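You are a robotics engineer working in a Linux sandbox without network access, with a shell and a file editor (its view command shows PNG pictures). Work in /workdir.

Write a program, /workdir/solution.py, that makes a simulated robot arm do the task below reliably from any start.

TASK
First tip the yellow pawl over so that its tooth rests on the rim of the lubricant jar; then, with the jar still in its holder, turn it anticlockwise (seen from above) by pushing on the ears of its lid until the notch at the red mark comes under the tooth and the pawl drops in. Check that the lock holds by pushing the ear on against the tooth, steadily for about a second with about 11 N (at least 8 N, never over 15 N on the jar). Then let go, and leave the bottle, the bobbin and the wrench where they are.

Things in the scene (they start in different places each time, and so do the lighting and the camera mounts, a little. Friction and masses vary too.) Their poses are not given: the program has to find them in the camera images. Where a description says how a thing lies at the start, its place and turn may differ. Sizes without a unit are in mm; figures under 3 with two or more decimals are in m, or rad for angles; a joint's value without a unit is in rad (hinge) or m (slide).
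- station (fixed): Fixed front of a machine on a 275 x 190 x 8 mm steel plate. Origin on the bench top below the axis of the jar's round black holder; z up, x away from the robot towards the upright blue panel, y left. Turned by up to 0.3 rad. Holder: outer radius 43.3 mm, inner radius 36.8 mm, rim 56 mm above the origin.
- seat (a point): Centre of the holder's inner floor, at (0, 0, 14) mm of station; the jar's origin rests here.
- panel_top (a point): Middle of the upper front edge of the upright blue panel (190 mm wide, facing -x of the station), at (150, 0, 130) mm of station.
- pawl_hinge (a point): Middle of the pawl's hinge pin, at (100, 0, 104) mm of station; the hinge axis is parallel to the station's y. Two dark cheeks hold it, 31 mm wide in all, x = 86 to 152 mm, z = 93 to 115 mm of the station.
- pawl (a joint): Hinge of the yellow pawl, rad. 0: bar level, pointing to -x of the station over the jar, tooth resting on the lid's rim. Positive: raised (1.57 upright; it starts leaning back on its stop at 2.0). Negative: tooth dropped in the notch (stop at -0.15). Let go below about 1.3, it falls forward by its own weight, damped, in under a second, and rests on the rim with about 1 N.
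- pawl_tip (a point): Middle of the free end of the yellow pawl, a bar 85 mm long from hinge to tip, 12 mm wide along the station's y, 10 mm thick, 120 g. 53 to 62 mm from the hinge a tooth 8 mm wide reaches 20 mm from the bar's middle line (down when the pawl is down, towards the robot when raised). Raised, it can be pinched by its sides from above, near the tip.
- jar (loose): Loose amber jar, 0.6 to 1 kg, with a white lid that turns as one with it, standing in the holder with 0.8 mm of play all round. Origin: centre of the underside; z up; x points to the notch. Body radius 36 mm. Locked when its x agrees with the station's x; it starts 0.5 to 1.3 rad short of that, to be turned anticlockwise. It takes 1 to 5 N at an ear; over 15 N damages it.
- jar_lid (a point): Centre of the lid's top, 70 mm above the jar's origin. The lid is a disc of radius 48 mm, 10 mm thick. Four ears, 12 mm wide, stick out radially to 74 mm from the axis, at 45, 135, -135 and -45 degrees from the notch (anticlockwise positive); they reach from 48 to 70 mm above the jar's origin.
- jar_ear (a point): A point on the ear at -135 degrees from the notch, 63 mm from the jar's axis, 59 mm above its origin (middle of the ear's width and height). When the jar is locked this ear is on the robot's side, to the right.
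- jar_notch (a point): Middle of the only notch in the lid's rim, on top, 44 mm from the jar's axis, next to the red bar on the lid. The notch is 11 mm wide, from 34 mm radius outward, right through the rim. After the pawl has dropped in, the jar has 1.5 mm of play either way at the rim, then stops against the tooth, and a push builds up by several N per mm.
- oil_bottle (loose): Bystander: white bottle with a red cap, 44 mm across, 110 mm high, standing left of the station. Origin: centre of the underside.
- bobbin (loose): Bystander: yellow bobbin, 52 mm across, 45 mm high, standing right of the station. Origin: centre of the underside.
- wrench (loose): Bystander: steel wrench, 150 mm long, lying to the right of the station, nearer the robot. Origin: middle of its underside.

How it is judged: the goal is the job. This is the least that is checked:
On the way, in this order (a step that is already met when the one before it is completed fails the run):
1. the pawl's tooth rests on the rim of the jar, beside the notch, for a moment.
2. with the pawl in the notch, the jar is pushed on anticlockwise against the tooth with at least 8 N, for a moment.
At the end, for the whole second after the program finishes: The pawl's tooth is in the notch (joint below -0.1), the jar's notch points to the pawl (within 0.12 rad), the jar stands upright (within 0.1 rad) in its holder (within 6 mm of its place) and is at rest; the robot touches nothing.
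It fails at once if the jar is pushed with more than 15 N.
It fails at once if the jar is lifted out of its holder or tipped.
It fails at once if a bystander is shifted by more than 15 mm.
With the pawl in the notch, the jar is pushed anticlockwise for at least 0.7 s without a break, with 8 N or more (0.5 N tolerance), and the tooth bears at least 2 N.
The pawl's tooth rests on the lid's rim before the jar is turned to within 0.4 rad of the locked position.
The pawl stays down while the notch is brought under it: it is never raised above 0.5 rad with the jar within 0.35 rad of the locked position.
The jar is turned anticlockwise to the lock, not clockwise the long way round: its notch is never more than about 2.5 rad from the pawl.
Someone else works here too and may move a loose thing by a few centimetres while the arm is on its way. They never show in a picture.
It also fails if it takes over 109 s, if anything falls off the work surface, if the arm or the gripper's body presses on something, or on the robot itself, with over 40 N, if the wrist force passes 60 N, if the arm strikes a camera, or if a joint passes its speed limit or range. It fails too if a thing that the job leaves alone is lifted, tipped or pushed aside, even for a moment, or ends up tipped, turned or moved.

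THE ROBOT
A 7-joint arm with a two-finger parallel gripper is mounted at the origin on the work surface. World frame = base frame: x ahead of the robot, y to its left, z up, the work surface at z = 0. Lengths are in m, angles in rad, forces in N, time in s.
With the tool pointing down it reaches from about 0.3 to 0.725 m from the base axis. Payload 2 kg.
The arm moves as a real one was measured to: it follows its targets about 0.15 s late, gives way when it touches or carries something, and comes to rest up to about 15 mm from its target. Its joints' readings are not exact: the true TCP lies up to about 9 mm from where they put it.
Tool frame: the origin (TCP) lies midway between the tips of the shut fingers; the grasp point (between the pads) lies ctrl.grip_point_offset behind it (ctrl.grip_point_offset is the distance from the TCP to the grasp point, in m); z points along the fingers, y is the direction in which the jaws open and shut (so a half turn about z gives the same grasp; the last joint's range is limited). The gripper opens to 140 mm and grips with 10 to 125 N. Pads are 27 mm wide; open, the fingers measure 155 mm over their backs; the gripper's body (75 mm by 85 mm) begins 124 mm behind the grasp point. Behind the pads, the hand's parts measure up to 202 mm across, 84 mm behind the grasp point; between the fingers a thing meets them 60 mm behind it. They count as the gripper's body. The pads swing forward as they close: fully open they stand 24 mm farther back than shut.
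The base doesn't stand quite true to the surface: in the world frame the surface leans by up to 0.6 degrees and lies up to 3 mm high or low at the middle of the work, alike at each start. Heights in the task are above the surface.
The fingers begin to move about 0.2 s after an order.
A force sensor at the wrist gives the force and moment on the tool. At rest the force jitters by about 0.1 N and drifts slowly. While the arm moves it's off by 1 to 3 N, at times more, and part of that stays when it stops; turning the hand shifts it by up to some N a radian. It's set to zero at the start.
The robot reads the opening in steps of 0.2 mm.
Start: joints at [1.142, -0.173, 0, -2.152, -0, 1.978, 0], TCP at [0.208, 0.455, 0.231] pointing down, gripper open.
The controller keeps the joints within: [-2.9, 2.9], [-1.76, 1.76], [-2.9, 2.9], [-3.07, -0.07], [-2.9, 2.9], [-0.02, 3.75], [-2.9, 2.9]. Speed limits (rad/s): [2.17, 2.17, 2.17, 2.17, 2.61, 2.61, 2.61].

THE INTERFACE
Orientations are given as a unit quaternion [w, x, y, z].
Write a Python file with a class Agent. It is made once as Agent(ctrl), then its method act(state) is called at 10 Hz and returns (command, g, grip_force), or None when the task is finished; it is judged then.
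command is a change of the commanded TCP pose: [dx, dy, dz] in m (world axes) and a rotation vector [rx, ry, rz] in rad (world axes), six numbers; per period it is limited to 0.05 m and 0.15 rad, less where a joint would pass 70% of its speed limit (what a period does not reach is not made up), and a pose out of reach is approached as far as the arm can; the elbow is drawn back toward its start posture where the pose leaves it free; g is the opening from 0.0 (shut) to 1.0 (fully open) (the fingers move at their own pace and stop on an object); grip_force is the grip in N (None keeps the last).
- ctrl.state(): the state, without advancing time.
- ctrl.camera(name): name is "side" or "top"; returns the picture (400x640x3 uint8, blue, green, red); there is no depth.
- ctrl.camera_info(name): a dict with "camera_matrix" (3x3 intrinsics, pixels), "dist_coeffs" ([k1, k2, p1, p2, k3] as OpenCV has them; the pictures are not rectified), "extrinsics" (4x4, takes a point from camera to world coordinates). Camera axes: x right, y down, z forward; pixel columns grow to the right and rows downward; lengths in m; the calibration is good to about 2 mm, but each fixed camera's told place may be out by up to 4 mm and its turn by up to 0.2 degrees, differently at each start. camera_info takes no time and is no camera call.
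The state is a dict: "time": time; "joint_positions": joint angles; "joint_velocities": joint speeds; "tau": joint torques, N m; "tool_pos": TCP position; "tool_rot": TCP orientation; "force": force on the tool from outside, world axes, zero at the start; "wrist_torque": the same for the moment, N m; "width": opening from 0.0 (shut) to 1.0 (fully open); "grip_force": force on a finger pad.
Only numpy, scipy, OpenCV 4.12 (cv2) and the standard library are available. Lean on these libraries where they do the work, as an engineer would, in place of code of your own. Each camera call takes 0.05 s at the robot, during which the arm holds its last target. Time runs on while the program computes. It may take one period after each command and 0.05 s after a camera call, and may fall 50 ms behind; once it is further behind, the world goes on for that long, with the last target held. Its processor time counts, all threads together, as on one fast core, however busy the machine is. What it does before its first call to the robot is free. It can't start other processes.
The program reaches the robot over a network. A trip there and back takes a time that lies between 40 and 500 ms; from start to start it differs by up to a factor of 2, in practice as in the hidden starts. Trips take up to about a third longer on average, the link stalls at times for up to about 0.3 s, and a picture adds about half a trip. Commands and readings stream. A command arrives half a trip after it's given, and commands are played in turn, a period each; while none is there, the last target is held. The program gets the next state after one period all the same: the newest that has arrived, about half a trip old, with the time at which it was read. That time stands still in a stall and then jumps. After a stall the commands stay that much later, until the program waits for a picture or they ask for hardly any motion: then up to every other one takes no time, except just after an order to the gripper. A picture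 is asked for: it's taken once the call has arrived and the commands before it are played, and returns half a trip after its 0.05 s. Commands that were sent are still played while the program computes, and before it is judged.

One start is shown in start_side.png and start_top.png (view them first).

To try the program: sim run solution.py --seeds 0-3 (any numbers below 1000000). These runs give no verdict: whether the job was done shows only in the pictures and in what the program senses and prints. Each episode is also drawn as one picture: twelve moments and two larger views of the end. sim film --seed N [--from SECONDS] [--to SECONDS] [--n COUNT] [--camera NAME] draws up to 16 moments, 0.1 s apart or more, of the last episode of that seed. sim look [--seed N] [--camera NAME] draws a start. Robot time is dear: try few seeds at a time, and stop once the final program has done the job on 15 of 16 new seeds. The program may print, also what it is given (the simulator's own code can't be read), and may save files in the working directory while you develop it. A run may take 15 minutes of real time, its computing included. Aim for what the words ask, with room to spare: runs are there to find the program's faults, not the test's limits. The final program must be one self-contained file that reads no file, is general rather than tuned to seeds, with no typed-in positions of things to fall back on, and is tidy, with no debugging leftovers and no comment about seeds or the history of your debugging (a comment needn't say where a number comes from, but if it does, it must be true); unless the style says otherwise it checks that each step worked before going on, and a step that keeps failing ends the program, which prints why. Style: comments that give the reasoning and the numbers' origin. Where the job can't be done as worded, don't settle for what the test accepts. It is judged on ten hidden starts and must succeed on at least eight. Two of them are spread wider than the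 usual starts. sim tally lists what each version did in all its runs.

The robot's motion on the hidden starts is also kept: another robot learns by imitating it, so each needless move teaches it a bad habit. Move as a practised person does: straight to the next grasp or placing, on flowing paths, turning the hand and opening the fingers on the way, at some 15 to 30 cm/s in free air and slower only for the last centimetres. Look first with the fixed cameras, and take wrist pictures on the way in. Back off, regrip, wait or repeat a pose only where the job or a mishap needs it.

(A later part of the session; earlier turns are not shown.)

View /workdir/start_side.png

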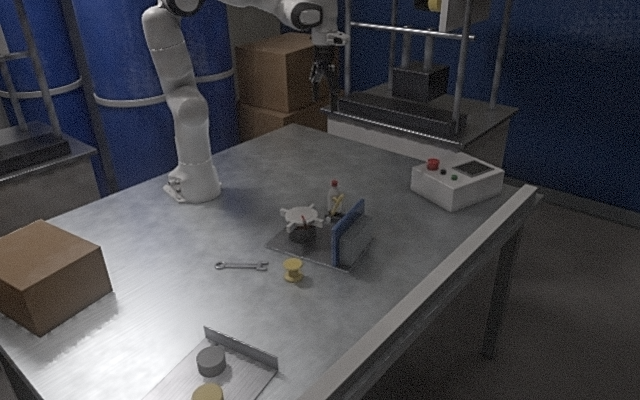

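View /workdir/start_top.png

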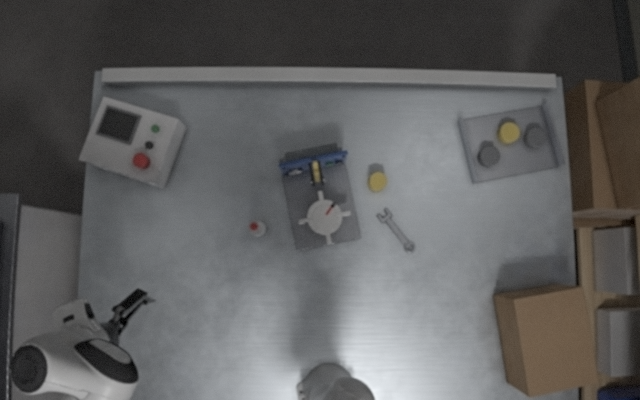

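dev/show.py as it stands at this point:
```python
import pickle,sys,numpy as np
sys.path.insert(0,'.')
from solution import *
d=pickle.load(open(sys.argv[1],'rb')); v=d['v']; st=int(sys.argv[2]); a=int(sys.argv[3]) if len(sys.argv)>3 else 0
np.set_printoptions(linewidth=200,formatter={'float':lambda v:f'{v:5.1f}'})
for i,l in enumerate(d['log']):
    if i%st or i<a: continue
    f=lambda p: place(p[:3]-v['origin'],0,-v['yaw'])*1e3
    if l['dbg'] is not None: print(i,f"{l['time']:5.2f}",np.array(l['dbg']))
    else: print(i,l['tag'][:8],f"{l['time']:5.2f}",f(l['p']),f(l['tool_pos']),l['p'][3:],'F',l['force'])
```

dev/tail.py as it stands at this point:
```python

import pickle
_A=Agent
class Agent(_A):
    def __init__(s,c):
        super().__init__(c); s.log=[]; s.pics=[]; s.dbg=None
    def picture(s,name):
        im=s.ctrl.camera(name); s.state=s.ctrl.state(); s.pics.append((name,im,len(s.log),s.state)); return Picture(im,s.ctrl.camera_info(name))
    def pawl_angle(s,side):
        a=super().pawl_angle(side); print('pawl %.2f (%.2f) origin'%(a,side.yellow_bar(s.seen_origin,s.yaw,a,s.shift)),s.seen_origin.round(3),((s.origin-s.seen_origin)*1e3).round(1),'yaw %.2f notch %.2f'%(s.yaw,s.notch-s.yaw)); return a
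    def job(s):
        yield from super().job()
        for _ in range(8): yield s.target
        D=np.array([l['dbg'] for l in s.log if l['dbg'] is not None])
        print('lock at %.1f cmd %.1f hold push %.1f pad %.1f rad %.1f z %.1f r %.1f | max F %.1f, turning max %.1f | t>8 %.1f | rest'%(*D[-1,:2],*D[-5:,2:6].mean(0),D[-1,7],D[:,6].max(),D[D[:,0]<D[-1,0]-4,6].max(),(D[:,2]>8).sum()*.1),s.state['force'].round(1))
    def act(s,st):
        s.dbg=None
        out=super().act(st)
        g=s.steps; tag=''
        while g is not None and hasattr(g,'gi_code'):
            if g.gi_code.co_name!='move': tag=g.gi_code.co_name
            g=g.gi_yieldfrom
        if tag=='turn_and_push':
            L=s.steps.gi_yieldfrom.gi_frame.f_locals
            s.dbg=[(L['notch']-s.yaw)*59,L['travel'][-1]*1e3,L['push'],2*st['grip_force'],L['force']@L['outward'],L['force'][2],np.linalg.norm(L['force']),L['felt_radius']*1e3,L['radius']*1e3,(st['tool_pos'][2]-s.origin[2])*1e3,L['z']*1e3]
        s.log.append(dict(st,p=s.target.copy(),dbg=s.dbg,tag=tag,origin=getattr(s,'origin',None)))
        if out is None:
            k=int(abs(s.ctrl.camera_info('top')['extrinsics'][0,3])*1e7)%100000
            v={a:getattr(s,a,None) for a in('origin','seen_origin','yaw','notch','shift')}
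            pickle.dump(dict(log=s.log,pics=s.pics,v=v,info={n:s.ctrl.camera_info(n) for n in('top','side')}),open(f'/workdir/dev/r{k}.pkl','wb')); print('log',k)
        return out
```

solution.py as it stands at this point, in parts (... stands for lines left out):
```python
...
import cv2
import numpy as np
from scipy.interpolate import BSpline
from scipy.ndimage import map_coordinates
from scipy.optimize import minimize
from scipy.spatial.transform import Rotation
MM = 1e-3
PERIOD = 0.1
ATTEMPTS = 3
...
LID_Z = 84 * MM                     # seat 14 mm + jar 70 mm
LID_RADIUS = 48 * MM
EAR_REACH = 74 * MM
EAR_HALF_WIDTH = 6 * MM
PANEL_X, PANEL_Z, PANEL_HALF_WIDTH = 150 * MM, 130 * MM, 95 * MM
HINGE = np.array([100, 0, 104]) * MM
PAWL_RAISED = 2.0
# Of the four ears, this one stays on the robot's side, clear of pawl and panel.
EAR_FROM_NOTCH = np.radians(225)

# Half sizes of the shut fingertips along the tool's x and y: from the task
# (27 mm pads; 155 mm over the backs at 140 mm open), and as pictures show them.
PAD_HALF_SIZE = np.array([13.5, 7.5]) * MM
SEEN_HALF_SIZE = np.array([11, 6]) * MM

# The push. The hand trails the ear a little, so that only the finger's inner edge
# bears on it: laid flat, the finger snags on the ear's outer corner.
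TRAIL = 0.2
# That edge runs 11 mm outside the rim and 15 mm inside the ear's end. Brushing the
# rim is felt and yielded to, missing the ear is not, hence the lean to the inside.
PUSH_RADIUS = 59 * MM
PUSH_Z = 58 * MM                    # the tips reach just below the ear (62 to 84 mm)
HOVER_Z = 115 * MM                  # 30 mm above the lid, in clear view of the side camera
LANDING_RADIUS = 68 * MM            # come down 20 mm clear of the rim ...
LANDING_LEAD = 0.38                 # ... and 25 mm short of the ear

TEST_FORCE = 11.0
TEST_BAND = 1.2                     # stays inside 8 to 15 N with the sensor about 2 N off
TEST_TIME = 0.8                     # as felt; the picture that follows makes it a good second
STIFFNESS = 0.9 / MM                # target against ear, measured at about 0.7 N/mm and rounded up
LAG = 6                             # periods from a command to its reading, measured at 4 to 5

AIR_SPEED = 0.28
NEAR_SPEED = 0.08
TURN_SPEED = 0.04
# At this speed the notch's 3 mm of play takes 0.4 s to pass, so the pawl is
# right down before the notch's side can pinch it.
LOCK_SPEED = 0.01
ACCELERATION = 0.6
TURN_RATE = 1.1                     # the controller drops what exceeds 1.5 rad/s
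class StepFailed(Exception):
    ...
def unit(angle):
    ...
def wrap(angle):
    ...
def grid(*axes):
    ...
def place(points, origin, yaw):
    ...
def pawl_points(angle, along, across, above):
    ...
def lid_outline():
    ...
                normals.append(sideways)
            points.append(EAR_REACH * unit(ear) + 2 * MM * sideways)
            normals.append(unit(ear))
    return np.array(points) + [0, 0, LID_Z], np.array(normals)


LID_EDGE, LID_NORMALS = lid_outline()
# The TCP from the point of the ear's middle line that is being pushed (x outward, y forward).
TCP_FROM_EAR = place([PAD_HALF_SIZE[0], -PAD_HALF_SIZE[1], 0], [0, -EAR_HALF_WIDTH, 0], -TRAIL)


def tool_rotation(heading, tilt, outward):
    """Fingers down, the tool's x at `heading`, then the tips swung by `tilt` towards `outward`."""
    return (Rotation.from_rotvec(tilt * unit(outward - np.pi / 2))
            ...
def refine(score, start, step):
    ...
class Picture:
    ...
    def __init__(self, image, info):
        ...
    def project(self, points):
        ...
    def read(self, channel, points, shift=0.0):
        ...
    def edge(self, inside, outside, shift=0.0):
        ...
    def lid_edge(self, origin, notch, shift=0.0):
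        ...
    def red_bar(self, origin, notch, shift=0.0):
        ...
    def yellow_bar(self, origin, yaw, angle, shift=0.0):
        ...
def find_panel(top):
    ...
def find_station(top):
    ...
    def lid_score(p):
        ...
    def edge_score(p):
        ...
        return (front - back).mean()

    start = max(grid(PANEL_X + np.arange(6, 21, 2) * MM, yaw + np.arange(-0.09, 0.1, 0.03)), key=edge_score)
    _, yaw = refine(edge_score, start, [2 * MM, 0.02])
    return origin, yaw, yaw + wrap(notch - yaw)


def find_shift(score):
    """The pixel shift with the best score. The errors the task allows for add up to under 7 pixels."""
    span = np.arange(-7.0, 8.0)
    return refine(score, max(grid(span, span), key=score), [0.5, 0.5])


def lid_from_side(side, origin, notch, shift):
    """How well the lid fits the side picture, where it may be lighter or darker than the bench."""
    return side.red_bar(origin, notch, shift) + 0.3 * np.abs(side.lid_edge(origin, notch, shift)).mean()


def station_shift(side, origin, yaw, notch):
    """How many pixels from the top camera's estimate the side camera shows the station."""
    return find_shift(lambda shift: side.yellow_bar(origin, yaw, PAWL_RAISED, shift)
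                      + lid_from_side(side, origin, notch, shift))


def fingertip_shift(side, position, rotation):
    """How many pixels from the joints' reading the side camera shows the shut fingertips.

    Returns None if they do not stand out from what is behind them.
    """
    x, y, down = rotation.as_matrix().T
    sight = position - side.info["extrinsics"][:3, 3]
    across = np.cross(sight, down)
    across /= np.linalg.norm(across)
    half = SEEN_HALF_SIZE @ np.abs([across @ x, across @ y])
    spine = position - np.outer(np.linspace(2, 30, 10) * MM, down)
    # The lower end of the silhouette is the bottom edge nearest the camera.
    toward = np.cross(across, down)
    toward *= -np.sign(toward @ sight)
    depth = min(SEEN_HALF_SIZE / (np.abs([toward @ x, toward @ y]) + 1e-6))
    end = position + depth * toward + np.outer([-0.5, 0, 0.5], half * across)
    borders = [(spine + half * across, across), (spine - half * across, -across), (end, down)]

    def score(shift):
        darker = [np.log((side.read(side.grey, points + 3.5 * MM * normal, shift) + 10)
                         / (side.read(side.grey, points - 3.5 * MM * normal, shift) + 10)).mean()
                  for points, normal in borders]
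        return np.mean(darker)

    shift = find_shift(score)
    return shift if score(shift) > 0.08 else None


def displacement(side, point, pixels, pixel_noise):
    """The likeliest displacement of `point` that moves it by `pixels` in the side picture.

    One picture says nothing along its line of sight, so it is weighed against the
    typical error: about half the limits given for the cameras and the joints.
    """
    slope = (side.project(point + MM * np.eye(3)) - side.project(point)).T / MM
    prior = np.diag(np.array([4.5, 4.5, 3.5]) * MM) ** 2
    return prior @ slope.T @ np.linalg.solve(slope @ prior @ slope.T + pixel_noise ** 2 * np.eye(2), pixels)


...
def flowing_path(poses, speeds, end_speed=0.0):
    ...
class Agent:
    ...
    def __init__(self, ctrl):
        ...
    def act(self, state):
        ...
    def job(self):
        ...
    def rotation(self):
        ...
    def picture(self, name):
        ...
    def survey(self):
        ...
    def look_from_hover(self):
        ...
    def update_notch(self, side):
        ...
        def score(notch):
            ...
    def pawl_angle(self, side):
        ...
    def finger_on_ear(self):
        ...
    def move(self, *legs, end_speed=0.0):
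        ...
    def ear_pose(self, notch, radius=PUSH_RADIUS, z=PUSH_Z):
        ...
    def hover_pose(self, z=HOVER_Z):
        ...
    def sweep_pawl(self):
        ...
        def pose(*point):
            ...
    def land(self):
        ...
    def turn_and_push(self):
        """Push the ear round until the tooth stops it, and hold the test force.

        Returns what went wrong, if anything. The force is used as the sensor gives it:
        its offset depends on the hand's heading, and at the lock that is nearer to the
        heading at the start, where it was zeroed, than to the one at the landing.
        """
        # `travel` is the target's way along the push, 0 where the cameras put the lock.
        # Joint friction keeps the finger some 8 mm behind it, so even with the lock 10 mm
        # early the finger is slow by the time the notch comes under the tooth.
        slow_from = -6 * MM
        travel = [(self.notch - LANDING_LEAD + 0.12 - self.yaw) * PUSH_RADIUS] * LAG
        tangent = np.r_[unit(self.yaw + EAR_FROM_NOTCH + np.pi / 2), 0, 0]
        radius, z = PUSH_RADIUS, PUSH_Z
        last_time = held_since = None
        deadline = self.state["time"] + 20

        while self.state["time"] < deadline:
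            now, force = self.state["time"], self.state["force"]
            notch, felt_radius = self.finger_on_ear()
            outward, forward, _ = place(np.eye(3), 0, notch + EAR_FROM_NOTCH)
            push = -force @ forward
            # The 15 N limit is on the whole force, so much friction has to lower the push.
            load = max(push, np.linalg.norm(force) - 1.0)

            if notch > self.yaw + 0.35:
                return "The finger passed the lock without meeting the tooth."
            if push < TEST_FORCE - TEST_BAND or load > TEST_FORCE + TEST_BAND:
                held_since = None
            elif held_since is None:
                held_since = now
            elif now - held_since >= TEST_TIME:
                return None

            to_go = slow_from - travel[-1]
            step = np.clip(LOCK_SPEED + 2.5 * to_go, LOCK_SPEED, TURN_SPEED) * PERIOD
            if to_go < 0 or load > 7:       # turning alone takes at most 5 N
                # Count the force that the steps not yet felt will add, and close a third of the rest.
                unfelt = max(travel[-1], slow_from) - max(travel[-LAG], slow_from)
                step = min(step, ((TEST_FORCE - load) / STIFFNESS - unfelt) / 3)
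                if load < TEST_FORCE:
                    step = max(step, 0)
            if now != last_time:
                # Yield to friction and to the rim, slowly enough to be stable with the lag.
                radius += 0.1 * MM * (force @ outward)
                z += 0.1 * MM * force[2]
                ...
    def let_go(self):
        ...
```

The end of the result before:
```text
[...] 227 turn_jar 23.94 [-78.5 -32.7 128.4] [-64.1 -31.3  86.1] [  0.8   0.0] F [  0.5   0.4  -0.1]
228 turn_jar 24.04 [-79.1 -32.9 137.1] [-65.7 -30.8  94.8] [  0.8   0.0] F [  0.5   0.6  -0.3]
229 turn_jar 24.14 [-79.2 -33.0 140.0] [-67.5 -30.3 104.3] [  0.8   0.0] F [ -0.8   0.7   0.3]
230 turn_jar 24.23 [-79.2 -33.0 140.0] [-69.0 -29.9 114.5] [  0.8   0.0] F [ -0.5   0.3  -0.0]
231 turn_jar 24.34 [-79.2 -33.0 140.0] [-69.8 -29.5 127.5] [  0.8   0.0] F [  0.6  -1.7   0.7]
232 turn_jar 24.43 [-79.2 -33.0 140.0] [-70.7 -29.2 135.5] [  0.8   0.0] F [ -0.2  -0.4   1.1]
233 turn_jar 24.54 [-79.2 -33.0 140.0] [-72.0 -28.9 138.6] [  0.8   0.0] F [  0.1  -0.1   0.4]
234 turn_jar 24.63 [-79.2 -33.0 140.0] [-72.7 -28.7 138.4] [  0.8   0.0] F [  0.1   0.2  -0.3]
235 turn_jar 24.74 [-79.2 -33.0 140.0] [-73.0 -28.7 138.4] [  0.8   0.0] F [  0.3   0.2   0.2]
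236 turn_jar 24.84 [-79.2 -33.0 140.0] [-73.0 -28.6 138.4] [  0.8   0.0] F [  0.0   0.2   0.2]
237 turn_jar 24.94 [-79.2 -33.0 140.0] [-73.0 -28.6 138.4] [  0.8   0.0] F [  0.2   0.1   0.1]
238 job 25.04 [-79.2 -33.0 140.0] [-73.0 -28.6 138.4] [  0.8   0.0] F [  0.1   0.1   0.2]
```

```bash
cd /workdir; cat > dev/ft.py <<'E'
import pickle,sys,glob
sys.path.insert(0,'.')
from solution import *
data=[]
for f in sorted(glob.glob('dev/a*.pkl')):
    d=pickle.load(open(f,'rb'))
    for n,im,i in [p for p in d['pics'] if p[0]=='side'][2:]: data.append((Picture(im,d['info'][n]),d['log'][min(i,len(d['log'])-1)],im))
for f in sorted(glob.glob('dev/r*.pkl')):
    d=pickle.load(open(f,'rb'))
    n,im,i,st=d['pics'][2]; data.append((Picture(im,d['info'][n]),st,im))
def fit(side,position,rotation,dims):
    Z=4; S=7
    lo=np.round(side.project(position)[0]).astype(int)-[9,16]; size=np.array([19,22])
    sil=np.zeros(size[::-1]*Z,np.float32)
    w,t,h,t2=dims
    for box in (grid([-w,w],[-t,t],[0,-70]),grid([-w,w],[-t2,t2],[-h,-70])):
        px=(side.project(position+rotation.apply(box*MM))-lo+.5)*Z-.5
        cv2.fillConvexPoly(sil,cv2.convexHull(np.round(px*16).astype(np.int32)),1.0,shift=4)
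    patch=cv2.getRectSubPix(side.grey,tuple(size+2*S),tuple(lo+(size-1)/2))
    patch=cv2.resize(patch,None,fx=Z,fy=Z,interpolation=cv2.INTER_CUBIC)
    m=cv2.matchTemplate(-patch,cv2.GaussianBlur(sil,(0,0),0.7*Z),cv2.TM_CCOEFF_NORMED)
    _,sc,_,p=cv2.minMaxLoc(m)
    return np.array(p)/Z-S,sc
R=lambda s: Rotation.from_quat(np.roll(s['tool_rot'],-1))
f=lambda dims: np.mean([fit(p,s['tool_pos'],R(s),dims)[1] for p,s,_ in data])
dims=refine(f,[11,6,30,10],[1,1,4,2]); print(dims,f(dims))
for p,s,_ in data: print(fit(p,s['tool_pos'],R(s),dims),fingertip_shift(p,s['tool_pos'],R(s)))
E
python3 dev/ft.py
```

```text
[10.81593909  5.6517912  35.57256226  9.02684269] 0.9792797639966011
(array([ 0.25, -0.25]), 0.9897082448005676) [ 0.37145233 -1.35280228]
(array([ 0.25, -0.5 ]), 0.9856693744659424) [ 0.23519087 -0.72928715]
(array([2.75, 1.5 ]), 0.958523690700531) [3.192379   1.51762199]
(array([2.25, 1.25]), 0.9752078652381897) [2.45974445 1.00651789]
(array([0.25, 1.  ]), 0.98585045337677) [-0.04698849  0.53426123]
(array([0.5, 0.5]), 0.9602611064910889) [0.40141296 0.31734467]
(array([ 0. , -0.5]), 0.987289547920227) [ 0.05969238 -1.57348633]
(array([0.  , 0.75]), 0.9917278289794922) [-0.26613817 -0.64676645]
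```

```bash
cd /workdir; python3 - <<'E'
s=open('solution.py').read()
a=s.index('def fingertip_shift'); b=s.index('def displacement')
s=s[:a]+'''def fingertip_shift(side, position, rotation):
    """How many pixels from the joints' reading the side camera shows the shut fingertips.

    Their dark silhouette is drawn and matched, at 4 times the picture's resolution.
    Returns None if they do not stand out from what is behind them.
    """
    zoom = 4
    size = np.array([19, 22])               # the last 50 mm of the fingers, and a margin
    corner = np.round(side.project(position)[0]) - [9, 16]
    silhouette = np.zeros(size[::-1] * zoom, np.float32)
    for box in FINGER_BOXES:
        pixels = (side.project(position + rotation.apply(box)) - corner + 0.5) * zoom - 0.5
        cv2.fillConvexPoly(silhouette, cv2.convexHull(np.round(pixels).astype(np.int32)), 1.0)
    window = cv2.getRectSubPix(side.grey, tuple(size + 2 * MAX_SHIFT), tuple(corner + (size - 1) / 2))
    window = cv2.resize(window, None, fx=zoom, fy=zoom, interpolation=cv2.INTER_CUBIC)
    match = cv2.matchTemplate(-window, cv2.GaussianBlur(silhouette, (0, 0), 0.7 * zoom), cv2.TM_CCOEFF_NORMED)
    _, score, _, best = cv2.minMaxLoc(match)
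    return np.array(best) / zoom - MAX_SHIFT if score > 0.75 else None      # a clear view scores 0.95


'''+s[b:]
a=s.index('def find_shift'); b=s.index('def lid_from_side')
s=s[:a]+s[b:]
s=s.replace('''    return find_shift(lambda shift: side.yellow_bar(origin, yaw, PAWL_RAISED, shift)
                      + lid_from_side(side, origin, notch, shift))
''','''    def score(shift):
        return side.yellow_bar(origin, yaw, PAWL_RAISED, shift) + lid_from_side(side, origin, notch, shift)

    span = np.arange(-MAX_SHIFT, MAX_SHIFT + 1)
    return refine(score, max(grid(span, span), key=score), [0.5, 0.5])
''')
a=s.index('# Half sizes of the shut'); b=s.index('# The push. The hand')
s=s[:a]+'''# Half sizes of the shut fingertips along the tool's x and y: the pads are 27 mm
# wide, and the fingers measure 155 mm over their backs when 140 mm open.
PAD_HALF_SIZE = np.array([13.5, 7.5]) * MM
MAX_SHIFT = 7                       # side-camera pixels (20 mm): two of the task's errors at their limits

'''+s[b:]
s=s.replace('''# The TCP from the point''','''# The shut fingers in the tool's frame, as fitted to side pictures: a blade that thickens 35 mm up.
FINGER_BOXES = (grid([-11, 11], [-5.7, 5.7], [0, -70]) * MM, grid([-11, 11], [-9, 9], [-35, -70]) * MM)
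# The TCP from the point''')
open('solution.py','w').write(s)
t=open('dev/tail.py').read()
t=t.replace("if g.gi_code.co_name!='move': tag=g.gi_code.co_name","tag=g.gi_code.co_name; gg=g").replace("s.steps.gi_yieldfrom.gi_frame","gg.gi_frame")
t+='''
_mm=cv2.minMaxLoc
_fs=fingertip_shift
def fingertip_shift(*a):
    sc=[]
    def mm(x): r=_mm(x); sc.append(r[1]); return r
    cv2.minMaxLoc=mm; r=_fs(*a); cv2.minMaxLoc=_mm
    print('tips',r,round(sc[0],2)); return r
'''
open('dev/tail.py','w').write(t)
E
python3 dev/ft.py | tail -8; cat solution.py dev/tail.py > dev/run.py; sim run dev/run.py --seeds 1-2 | tee dev/out;  grep -q Traceback dev/out || python3 dev/show.py dev/r55903.pkl 1 62
```

```text
(array([ 0.25, -0.25]), 0.9897082448005676) [ 0.25 -0.25]
(array([ 0.25, -0.5 ]), 0.9856693744659424) [ 0.25 -0.5 ]
(array([2.75, 1.5 ]), 0.958523690700531) [2.75 1.5 ]
(array([2.25, 1.25]), 0.9752078652381897) [2.5  1.25]
(array([0.25, 1.  ]), 0.98585045337677) [0.5 1. ]
(array([0.5, 0.5]), 0.9602611064910889) [0.5 0.5]
(array([ 0. , -0.5]), 0.987289547920227) [ 0.  -0.5]
(array([0.  , 0.75]), 0.9917278289794922) [0.   0.75]
seed 1: ran (19.64 s, 0.29 s of it while the program computed)
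  peaks (forces smoothed over 0.04 s; joint_speed as a share of its limit): {'wrist_N': 10.25, 'joint_speed': 0.34}
  printed:
    tips [0.25 1.  ] 0.99
    pawl -0.02 (0.24) origin [0.53  0.069 0.   ] [ 1.2 -0.9 -1.7] yaw 0.26 notch -0.97
    pawl -0.20 (0.27) origin [0.53  0.069 0.   ] [ 1.2 -0.9 -1.7] yaw 0.26 notch -0.97
    The jar is locked and the lock holds.
    lock at 10.4 cmd 33.9 hold push 10.1 pad 9.7 rad -0.6 z 0.5 r 59.0 | max F 10.3, turning max 3.5 | t>8 2.3 | rest [0.1 0.4 0.2]
    log 60560
seed 2: ran (18.81 s, 0.15 s of it while the program computed)
  peaks (forces smoothed over 0.04 s; joint_speed as a share of its limit): {'wrist_N': 11.09, 'joint_speed': 0.3}
  printed:
    tips [1.75 1.25] 0.96
    pawl -0.04 (0.27) origin [ 0.505 -0.006  0.   ] [-2.5  0.5  2.3] yaw -0.24 notch -1.26
    pawl -0.20 (0.28) origin [ 0.505 -0.006  0.   ] [-2.5  0.5  2.3] yaw -0.24 notch -1.26
    The jar is locked and the lock holds.
    lock at 5.1 cmd 25.1 hold push 10.5 pad 10.8 rad -0.1 z 1.0 r 59.1 | max F 10.8, turning max 5.0 | t>8 1.8 | rest [-0.2 -0.3 -0.2]
    log 55903
seed 1 drawn, picture: /workdir/pics/film_24_1.png
seed 2 drawn, picture: /workdir/pics/film_24_2.png
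2 run
62 land  6.96 [-38.2  71.2  96.4] [-43.9  73.9 111.5] [ -1.3   0.0] F [ -0.1   0.0   0.0]
63 land  7.05 [-38.7  70.6  89.4] [-43.9  73.9 111.5] [ -1.3   0.0] F [ -0.1  -0.1   0.3]
64 land  7.15 [-39.2  69.9  82.5] [-44.5  73.6 109.8] [ -1.3   0.0] F [  0.6   0.1   1.2]
65 land  7.25 [-39.7  68.9  75.9] [-46.1  72.9 104.6] [ -1.3   0.0] F [ -0.7  -0.4   1.0]
66 land  7.36 [-40.2  67.5  69.6] [-47.5  72.1  96.3] [ -1.3   0.0] F [ -0.5   0.4   0.5]
67 land  7.46 [-40.8  65.6  64.1] [-48.1  71.5  88.3] [ -1.2   0.0] F [ -0.2  -0.4  -0.2]
68 land  7.55 [-41.4  62.9  59.7] [-48.3  70.7  81.7] [ -1.2   0.0] F [ -0.0  -0.3   0.2]
69 land  7.66 [-42.0  59.2  58.0] [-48.4  69.5  74.6] [ -1.2   0.0] F [  0.5  -0.4  -0.1]
70  7.76 [-90.9 -85.5  -0.9   0.0   0.7  -0.4   1.2  70.3  58.4  68.8  58.0]
71  7.85 [-89.6 -81.5  -1.4   0.0  -0.0  -0.4   1.4  68.9  57.8  64.0  57.9]
72  7.95 [-87.9 -77.5  -1.0   0.0   0.3  -0.3   1.1  66.9  57.4  60.1  57.9]
73  8.05 [-85.7 -73.5  -0.0   0.0   0.5   0.8   0.9  64.7  57.1  58.0  58.0]
74  8.16 [-83.1 -69.5  -0.5   0.0  -0.5   0.5   0.9  63.3  56.8  55.7  58.0]
75  8.26 [-80.4 -65.5   0.1   0.0   0.1  -0.6   0.6  62.6  56.5  53.7  58.0]
76  8.36 [-77.2 -61.5  -0.5   0.0   0.5  -0.2   0.7  62.2  56.4  52.8  58.0]
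77  8.46 [-73.9 -57.5   1.4   1.1  -0.8  -0.6   1.7  61.9  56.1  53.1  57.9]
78  8.55 [-71.4 -53.5   1.8   1.0   0.1  -0.6   1.9  62.0  56.0  53.7  57.9]
79  8.65 [-68.3 -49.5   1.2   1.0   0.0   0.0   1.2  61.9  55.8  54.3  57.9]
80  8.76 [-64.2 -45.5   1.7   1.2   0.4  -0.6   1.8  62.0  55.7  54.4  57.8]
81  8.85 [-60.7 -41.5   1.0   1.4   1.4   0.8   1.9  62.1  55.6  54.4  57.9]
82  8.95 [-57.1 -37.5   1.0   1.4   1.9  -0.2   2.2  62.3  55.6  54.4  57.9]
83  9.06 [-53.2 -33.5   1.1   1.6   1.0   1.0   1.8  62.4  55.5  54.4  58.0]
84  9.15 [-49.9 -29.5   0.9   1.6   0.6   0.1   1.1  62.6  55.4  54.4  58.0]
85  9.26 [-45.8 -25.5   1.8   1.8   1.5  -0.0   2.4  62.7  55.3  54.5  58.0]
86  9.36 [-42.1 -21.5   2.1   1.8   1.8   1.6   3.2  62.8  55.2  54.5  58.2]
87  9.46 [-38.3 -17.5   1.7   1.9   1.2   1.1   2.3  62.7  55.1  54.6  58.3]
88  9.55 [-34.9 -13.6   1.7   2.0   1.5   0.3   2.3  62.5  55.1  54.7  58.3]
89  9.65 [-31.2 -10.7   0.9   2.4   1.7   1.7   2.6  62.4  55.1  54.7  58.4]
90  9.75 [-27.6  -8.5   1.2   2.2   2.2   0.9   2.7  62.3  55.1  54.8  58.5]
91  9.85 [-23.7  -6.9   1.8   1.9   1.8   0.6   2.6  61.8  55.1  55.0  58.5]
92  9.95 [-20.2  -5.7   1.3   2.6   3.0   1.5   3.6  61.6  55.2  55.0  58.6]
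93 10.06 [-17.5  -4.7   1.9   3.1   3.6   3.0   5.0  61.7  55.4  55.0  58.9]
94 10.15 [-16.0  -3.7   2.1   3.1   3.9   1.9   4.8  61.8  55.7  55.0  59.0]
95 10.25 [-14.8  -2.7   1.3   3.0   3.6   2.1   4.4  61.9  55.8  55.0  59.1]
96 10.36 [-13.6  -1.7   1.5   2.4   2.8   1.5   3.5  62.1  55.9  55.0  59.2]
97 10.46 [-12.6  -0.7   1.7   1.9   2.0   1.1   2.8  62.2  55.9  55.1  59.2]
98 10.56 [-11.5   0.3   1.5   1.6   1.7   0.4   2.3  62.2  55.9  55.1  59.2]
99 10.64 [-10.5   1.3   1.5   1.5   1.0  -0.1   1.8  62.1  55.8  55.2  59.1]
100 10.76 [ -9.2   2.3   1.5   1.3   1.1   0.1   1.8  62.0  55.8  55.3  59.0]
101 10.85 [ -8.3   3.3   1.1   1.2   1.6   0.4   1.9  61.8  55.7  55.4  59.0]
102 10.96 [ -7.2   4.3   1.0   1.2   0.8   0.2   1.3  61.6  55.7  55.5  59.0]
103 11.05 [ -6.3   5.3   1.4   1.1   0.8   0.3   1.6  61.3  55.6  55.7  59.0]
104 11.16 [ -5.4   6.3   1.6   1.1   0.5   0.2   1.7  60.9  55.6  56.0  58.9]
105 11.25 [ -4.6   7.3   1.6   1.1   0.9   0.1   1.8  60.5  55.6  56.4  58.9]
106 11.35 [ -3.9   8.3   1.3   1.1   0.8  -0.1   1.6  60.2  55.6  56.8  58.8]
107 11.45 [ -3.1   9.3   1.4   1.1   0.6   0.1   1.5  59.9  55.6  57.1  58.8]
108 11.55 [ -2.3  10.3   1.3   1.2   0.3  -0.3   1.4  59.7  55.6  57.5  58.7]
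109 11.65 [ -1.5  11.3   1.3   1.7  -0.0  -1.1   1.7  59.6  55.5  57.6  58.6]
110 11.75 [ -0.9  12.3   1.4   1.7  -0.7  -1.2   2.0  59.6  55.4  57.7  58.4]
111 11.86 [ -0.3  13.3   1.4   1.8  -0.7  -1.6   2.2  59.6  55.3  57.9  58.2]
112 11.94 [  0.2  14.3   1.1   1.3  -0.4  -1.1   1.6  59.6  55.2  58.0  58.1]
113 12.06 [  1.7  15.3   0.8   1.0  -0.1  -1.3   1.5  59.4  55.2  58.5  58.0]
114 12.16 [  3.0  16.3   1.1   1.0  -0.2  -1.2   1.6  59.3  55.2  59.0  57.9]
115 12.25 [  3.7  17.3   1.7   2.4  -0.7  -1.3   2.3  59.3  55.1  59.1  57.8]
116 12.35 [  3.8  18.3   2.4   2.7   0.7   0.7   2.6  59.1  55.1  59.0  57.8]
117 12.45 [  3.9  19.3   3.2   3.4   0.3   0.5   3.2  59.2  55.2  59.0  57.9]
118 12.55 [  4.0  20.3   4.0   4.4   0.4   0.9   4.1  59.2  55.2  59.0  58.0]
119 12.65 [  4.2  20.9   4.9   5.3   0.5   1.4   5.2  59.2  55.2  59.0  58.1]
120 12.75 [  4.3  21.3   5.8   6.1   0.3   1.6   6.0  59.2  55.3  59.0  58.3]
121 12.85 [  4.4  21.5   6.9   7.0   0.4   2.0   7.2  59.2  55.3  59.0  58.5]
122 12.94 [  4.5  21.9   7.1   7.4   0.5   2.1   7.5  59.2  55.4  59.0  58.7]
123 13.05 [  4.6  22.3   7.6   7.9   0.2   1.9   7.9  59.2  55.4  59.0  58.9]
124 13.15 [  4.6  22.8   7.7   8.1   0.2   1.9   7.9  59.2  55.4  59.0  59.1]
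125 13.26 [  4.7  23.2   8.3   8.4   0.1   1.9   8.5  59.2  55.4  59.0  59.3]
126 13.35 [  4.8  23.5   8.4   8.7   0.1   1.5   8.5  59.2  55.4  59.1  59.4]
127 13.45 [  4.8  23.6   8.9   9.2   0.4   1.9   9.1  59.2  55.4  59.1  59.6]
128 13.56 [  4.9  23.6   9.3   9.5   0.2   1.8   9.5  59.2  55.5  59.1  59.8]
129 13.65 [  5.0  23.7   9.6   9.9  -0.2   1.8   9.7  59.2  55.4  59.1  59.9]
130 13.76 [  5.0  23.9   9.6  10.0  -0.1   1.6   9.7  59.2  55.4  59.1  60.1]
131 13.85 [  5.0  24.2   9.6  10.0  -0.1   1.5   9.7  59.2  55.4  59.1  60.3]
132 13.95 [  5.0  24.4   9.7  10.0  -0.2   1.3   9.8  59.2  55.4  59.1  60.4]
133 14.05 [  5.0  24.6   9.8  10.1  -0.4   1.3   9.9  59.2  55.4  59.1  60.5]
134 14.16 [  5.0  24.7  10.0  10.4  -0.3   1.2  10.1  59.2  55.3  59.1  60.6]
135 14.25 [  5.0  24.7  10.2  10.5  -0.3   1.1  10.2  59.2  55.3  59.1  60.7]
136 14.35 [  5.0  24.7  10.4  10.7  -0.1   1.2  10.4  59.1  55.3  59.1  60.9]
137 14.45 [  5.1  24.7  10.4  10.7  -0.1   1.2  10.5  59.1  55.3  59.1  61.0]
138 14.56 [  5.1  24.9  10.4  10.7  -0.1   1.1  10.4  59.1  55.3  59.1  61.1]
139 14.65 [  5.1  25.0  10.3  10.7  -0.1   1.1  10.4  59.1  55.3  59.2  61.2]
140 14.75 [  5.1  25.1  10.3  10.7  -0.2   0.9  10.4  59.1  55.2  59.2  61.3]
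141 14.86 [  5.1  25.1  10.7  10.8  -0.1   0.9  10.7  59.1  55.2  59.2  61.4]
142 14.95 [  5.1  25.1  10.8  11.0  -0.1   0.9  10.8  59.1  55.2  59.2  61.5]
143 let_go 15.05 [-43.0 -52.3  61.2] [-57.8 -43.9  59.2] [  0.3   0.0] F [ -6.3   8.9   0.9]
144 let_go 15.38 [-47.6 -49.2  60.7] [-57.8 -43.9  59.2] [  0.4   0.0] F [ -6.4   9.0   0.7]
145 let_go 15.48 [-52.2 -46.1  60.2] [-57.8 -43.9  59.2] [  0.4   0.0] F [ -6.4   8.8   0.9]
146 let_go 15.59 [-56.8 -42.8  59.9] [-57.9 -43.8  59.2] [  0.3   0.0] F [ -6.3   7.2   1.1]
147 let_go 15.69 [-61.3 -39.4  60.2] [-58.1 -43.6  59.1] [  0.3   0.0] F [ -5.6   4.0   1.6]
148 let_go 15.79 [-65.7 -36.1  63.0] [-58.4 -43.3  58.9] [  0.3   0.0] F [ -4.3   1.3   2.7]
149 let_go 15.88 [-68.5 -34.8  70.4] [-58.8 -42.5  58.7] [  0.2   0.0] F [ -0.1  -0.0   0.3]
150 let_go 15.98 [-70.0 -34.6  80.4] [-59.9 -40.6  58.3] [  0.2   0.0] F [  0.3  -0.8   0.4]
151 let_go 16.09 [-71.1 -34.7  92.5] [-62.6 -37.3  57.4] [  0.2   0.0] F [ -0.3   0.6  -0.2]
152 let_go 16.18 [-72.0 -35.0 106.7] [-63.7 -34.0  59.3] [  0.2   0.0] F [ -0.5   0.3  -1.0]
153 let_go 16.28 [-72.7 -35.4 119.7] [-61.8 -31.5  66.1] [  0.2   0.0] F [  0.5  -0.1  -0.3]
154 let_go 16.39 [-73.1 -35.6 127.4] [-61.6 -31.2  77.8] [  0.2   0.0] F [  0.5  -0.9  -0.5]
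155 let_go 16.48 [-73.2 -35.7 130.0] [-62.8 -31.9  90.0] [  0.2   0.0] F [ -0.1  -1.3  -0.4]
156 job 16.58 [-73.2 -35.7 130.0] [-63.9 -32.6 105.2] [  0.2   0.0] F [  0.1  -0.8  -0.1]
157 job 16.69 [-73.2 -35.7 130.0] [-65.1 -33.0 119.6] [  0.2   0.0] F [ -0.8  -0.0   0.5]
158 job 16.79 [-73.2 -35.7 130.0] [-66.7 -33.3 127.1] [  0.2   0.0] F [ -0.4  -0.6   0.9]
159 job 16.79 [-73.2 -35.7 130.0] [-66.7 -33.3 127.1] [  0.2   0.0] F [ -0.4  -0.6   0.9]
160 job 16.98 [-73.2 -35.7 130.0] [-68.6 -33.7 128.4] [  0.2   0.0] F [ -0.1  -0.4  -0.4]
161 job 17.09 [-73.2 -35.7 130.0] [-68.7 -33.7 128.3] [  0.2   0.0] F [ -0.1  -0.3  -0.2]
162 job 17.18 [-73.2 -35.7 130.0] [-68.8 -33.7 128.3] [  0.2   0.0] F [ -0.2  -0.4  -0.2]
163 job 17.28 [-73.2 -35.7 130.0] [-68.8 -33.7 128.3] [  0.2   0.0] F [ -0.2  -0.4  -0.2]
164 job 17.38 [-73.2 -35.7 130.0] [-68.8 -33.7 128.3] [  0.2   0.0] F [ -0.2  -0.3  -0.2]
```

```bash
cd /workdir; cat > dev/loop.py <<'E'
import numpy as np
def sim(K,lag,wall,F0,Kc,g,LAG):
    tr=[0]*12;F=[]
    for i in range(90):
        f=F0+K*max(0,tr[-lag]-wall);F.append(f)
        st=min(1,((11-f)/Kc-(tr[-1]-tr[-LAG]))*g)
        if f<11: st=max(st,0)
        tr.append(tr[-1]+st)
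    F=np.array(F);a=np.argmax(F>F0+.1);b=np.argmax(F>10.2)
    return F.max(),(b-a)*.1
for Kc,g,LAG in((.9,1/3,6),(.8,.5,6),(.7,.5,6),(.7,.5,5)):
    print(Kc,g,LAG)
    for K in(.45,.75,1.0,1.4):
        print('  K',K,'  '.join('%.1f/%.1fs'%tuple(np.max([sim(K,l,w,F0,Kc,g,LAG) for w in(5,15) for F0 in(1,5)],0)) for l in(4,5,6,8,10)))
E
python3 dev/loop.py
```

```text
0.9 0.3333333333333333 6
  K 0.45 11.0/3.7s  11.0/3.5s  11.0/3.2s  11.0/2.7s  11.2/2.2s
  K 0.75 11.0/2.1s  11.0/1.8s  11.0/1.5s  11.8/1.2s  13.3/1.2s
  K 1.0 11.0/1.4s  11.0/1.3s  11.2/0.9s  13.2/0.9s  15.2/0.9s
  K 1.4 11.2/0.7s  11.7/0.6s  13.1/0.6s  15.9/0.6s  18.7/0.6s
0.8 0.5 6
  K 0.45 11.0/3.1s  11.0/2.9s  11.0/2.7s  11.0/2.2s  11.6/2.0s
  K 0.75 11.0/1.6s  11.0/1.6s  11.0/1.2s  12.4/1.2s  13.9/1.2s
  K 1.0 11.8/1.4s  11.0/0.9s  11.8/0.9s  13.8/0.9s  15.8/0.9s
  K 1.4 13.4/0.6s  12.5/0.6s  13.9/0.6s  16.8/0.6s  19.6/0.6s
0.7 0.5 6
  K 0.45 11.0/2.8s  11.0/2.6s  11.0/2.4s  11.2/2.1s  12.0/2.0s
  K 0.75 11.0/1.6s  11.0/1.2s  11.1/1.2s  12.6/1.2s  14.1/1.2s
  K 1.0 12.5/0.9s  11.4/0.9s  12.4/0.9s  14.4/0.9s  16.4/0.9s
  K 1.4 13.5/0.6s  13.1/0.6s  14.5/0.6s  17.3/0.6s  20.1/0.6s
0.7 0.5 5
  K 0.45 11.0/2.5s  11.0/2.3s  11.0/2.1s  11.6/2.0s  12.5/2.0s
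  K 0.75 11.0/1.3s  11.1/1.2s  11.8/1.2s  13.3/1.2s  14.8/1.2s
  K 1.0 11.1/0.9s  12.1/0.9s  13.1/0.9s  15.1/0.9s  17.1/0.9s
  K 1.4 12.4/0.6s  13.8/0.6s  15.2/0.6s  18.0/0.6s  20.8/0.6s
```

```bash
cd /workdir; python3 - <<'E'
s=open('solution.py').read()
def rep(a,b):
    global s
    assert a in s,a
    s=s.replace(a,b)
rep("PUSH_Z = 58 * MM ","PUSH_Z = 60 * MM ")
rep("TEST_BAND = 1.2 ","TEST_BAND = 1.0 ")
rep("measured at about 0.7 N/mm and rounded up","measured at 0.7 to 0.85 N/mm and rounded up")
rep("measured at 4 to 5","measured at 3 to 5")
rep('''        # Joint friction keeps the finger some 8 mm behind it, so even with the lock 10 mm
        # early the finger is slow by the time the notch comes under the tooth.
        slow_from = -6 * MM
''','''        # The target is slow from there on. Joint friction keeps the finger some 10 mm
        # behind it, so the finger too is slow before the notch comes under the tooth.
''')
rep('''            to_go = slow_from - travel[-1]
''','''            to_go = -travel[-1]
''')
rep("max(travel[-1], slow_from) - max(travel[-LAG], slow_from)","max(travel[-1], 0) - max(travel[-LAG], 0)")
rep("((TEST_FORCE - load) / STIFFNESS - unfelt) / 3)","0.4 * ((TEST_FORCE - load) / STIFFNESS - unfelt))")
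rep("and close a third of the rest.","and close part of the rest.")
rep("self.yaw + 0.35:","self.yaw + 0.45:     # 27 mm: beyond all play and errors together")
open('solution.py','w').write(s)
E
cat solution.py dev/tail.py > dev/run.py; sim run dev/run.py --seeds 8-13 | grep -v -e drawn -e printed
```

```text
seed 8: ran (18.46 s, 0.13 s of it while the program computed)
  peaks (forces smoothed over 0.04 s; joint_speed as a share of its limit): {'wrist_N': 10.44, 'joint_speed': 0.31}
    tips None 0.74
    pawl -0.03 (0.25) origin [0.486 0.097 0.   ] [-0.1 -0.1  0. ] yaw 0.17 notch -1.00
    pawl -0.18 (0.25) origin [0.486 0.097 0.   ] [-0.1 -0.1  0. ] yaw 0.17 notch -1.00
    The jar is locked and the lock holds.
    lock at 4.9 cmd 25.1 hold push 10.3 pad 10.2 rad -0.9 z 0.5 r 58.5 | max F 10.5, turning max 4.8 | t>8 2.3 | rest [ 0.1  0.5 -0. ]
    log 63536
seed 9: ran (18.53 s, 0.11 s of it while the program computed)
  peaks (forces smoothed over 0.04 s; joint_speed as a share of its limit): {'wrist_N': 10.76, 'joint_speed': 0.39}
    tips [-0.75  0.  ] 0.98
    pawl -0.03 (0.19) origin [0.551 0.017 0.   ] [-5.6 -2.4  2.6] yaw 0.16 notch -0.56
    pawl -0.19 (0.20) origin [0.551 0.017 0.   ] [-5.6 -2.4  2.6] yaw 0.16 notch -0.56
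    The jar is locked and the lock holds.
    lock at 6.0 cmd 29.1 hold push 10.2 pad 10.5 rad -0.3 z 0.2 r 60.4 | max F 10.3, turning max 3.7 | t>8 2.9 | rest [-0.2 -0.5 -0.2]
    log 50199
seed 10: ran (18.95 s, 0.12 s of it while the program computed)
  peaks (forces smoothed over 0.04 s; joint_speed as a share of its limit): {'wrist_N': 10.56, 'joint_speed': 0.37}
    tips [ 0. -1.] 0.97
    pawl 0.04 (0.07) origin [ 0.505 -0.048  0.   ] [-3.1 -2.2  0.9] yaw -0.22 notch -0.62
    pawl -0.11 (0.08) origin [ 0.505 -0.048  0.   ] [-3.1 -2.2  0.9] yaw -0.22 notch -0.62
    The jar is locked and the lock holds.
    lock at 7.4 cmd 28.4 hold push 10.5 pad 10.4 rad -0.4 z 0.4 r 59.5 | max F 10.6, turning max 2.6 | t>8 2.6 | rest [-0.2 -0.1 -0.1]
    log 26697
seed 11: ran (18.62 s, 0.2 s of it while the program computed)
  peaks (forces smoothed over 0.04 s; joint_speed as a share of its limit): {'wrist_N': 10.36, 'joint_speed': 0.3}
    tips None 0.7
    pawl 0.00 (0.26) origin [ 0.491 -0.036  0.   ] [0.  0.7 0.4] yaw -0.29 notch -1.19
    pawl -0.15 (0.24) origin [ 0.491 -0.036  0.   ] [0.  0.7 0.4] yaw -0.29 notch -1.19
    The jar is locked and the lock holds.
    lock at 7.9 cmd 27.2 hold push 10.4 pad 10.2 rad -0.0 z 1.4 r 58.6 | max F 10.5, turning max 2.6 | t>8 1.7 | rest [-0.3  0.1  0.1]
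    log 39997
seed 12: ran (19.22 s, 0.3 s of it while the program computed)
  peaks (forces smoothed over 0.04 s; joint_speed as a share of its limit): {'wrist_N': 10.01, 'joint_speed': 0.31}
    tips [-2.25 -0.25] 0.89
    pawl 0.00 (0.27) origin [0.543 0.207 0.   ] [ 1.1  0.7 -0.1] yaw -0.19 notch -1.21
    pawl -0.18 (0.27) origin [0.543 0.207 0.   ] [ 1.1  0.7 -0.1] yaw -0.19 notch -1.21
    The jar is locked and the lock holds.
    lock at 4.6 cmd 24.2 hold push 10.4 pad 8.5 rad -1.0 z -1.0 r 61.1 | max F 10.5, turning max 2.9 | t>8 2.6 | rest [-0.4  0.2  0.2]
    log 54009
seed 13: ran (19.25 s, 0.38 s of it while the program computed)
  peaks (forces smoothed over 0.04 s; joint_speed as a share of its limit): {'wrist_N': 10.84, 'joint_speed': 0.3}
    tips [-1.25 -0.25] 0.95
    pawl -0.04 (0.26) origin [0.567 0.154 0.   ] [-6.2 -2.1  2.4] yaw -0.14 notch -1.31
    pawl -0.20 (0.27) origin [0.567 0.154 0.   ] [-6.2 -2.1  2.4] yaw -0.14 notch -1.31
    The jar is locked and the lock holds.
    lock at 5.7 cmd 26.6 hold push 10.5 pad 10.5 rad 0.2 z 0.2 r 60.8 | max F 10.7, turning max 3.1 | t>8 2.1 | rest [0.4 0.4 0.3]
    log 10099
6 run
```

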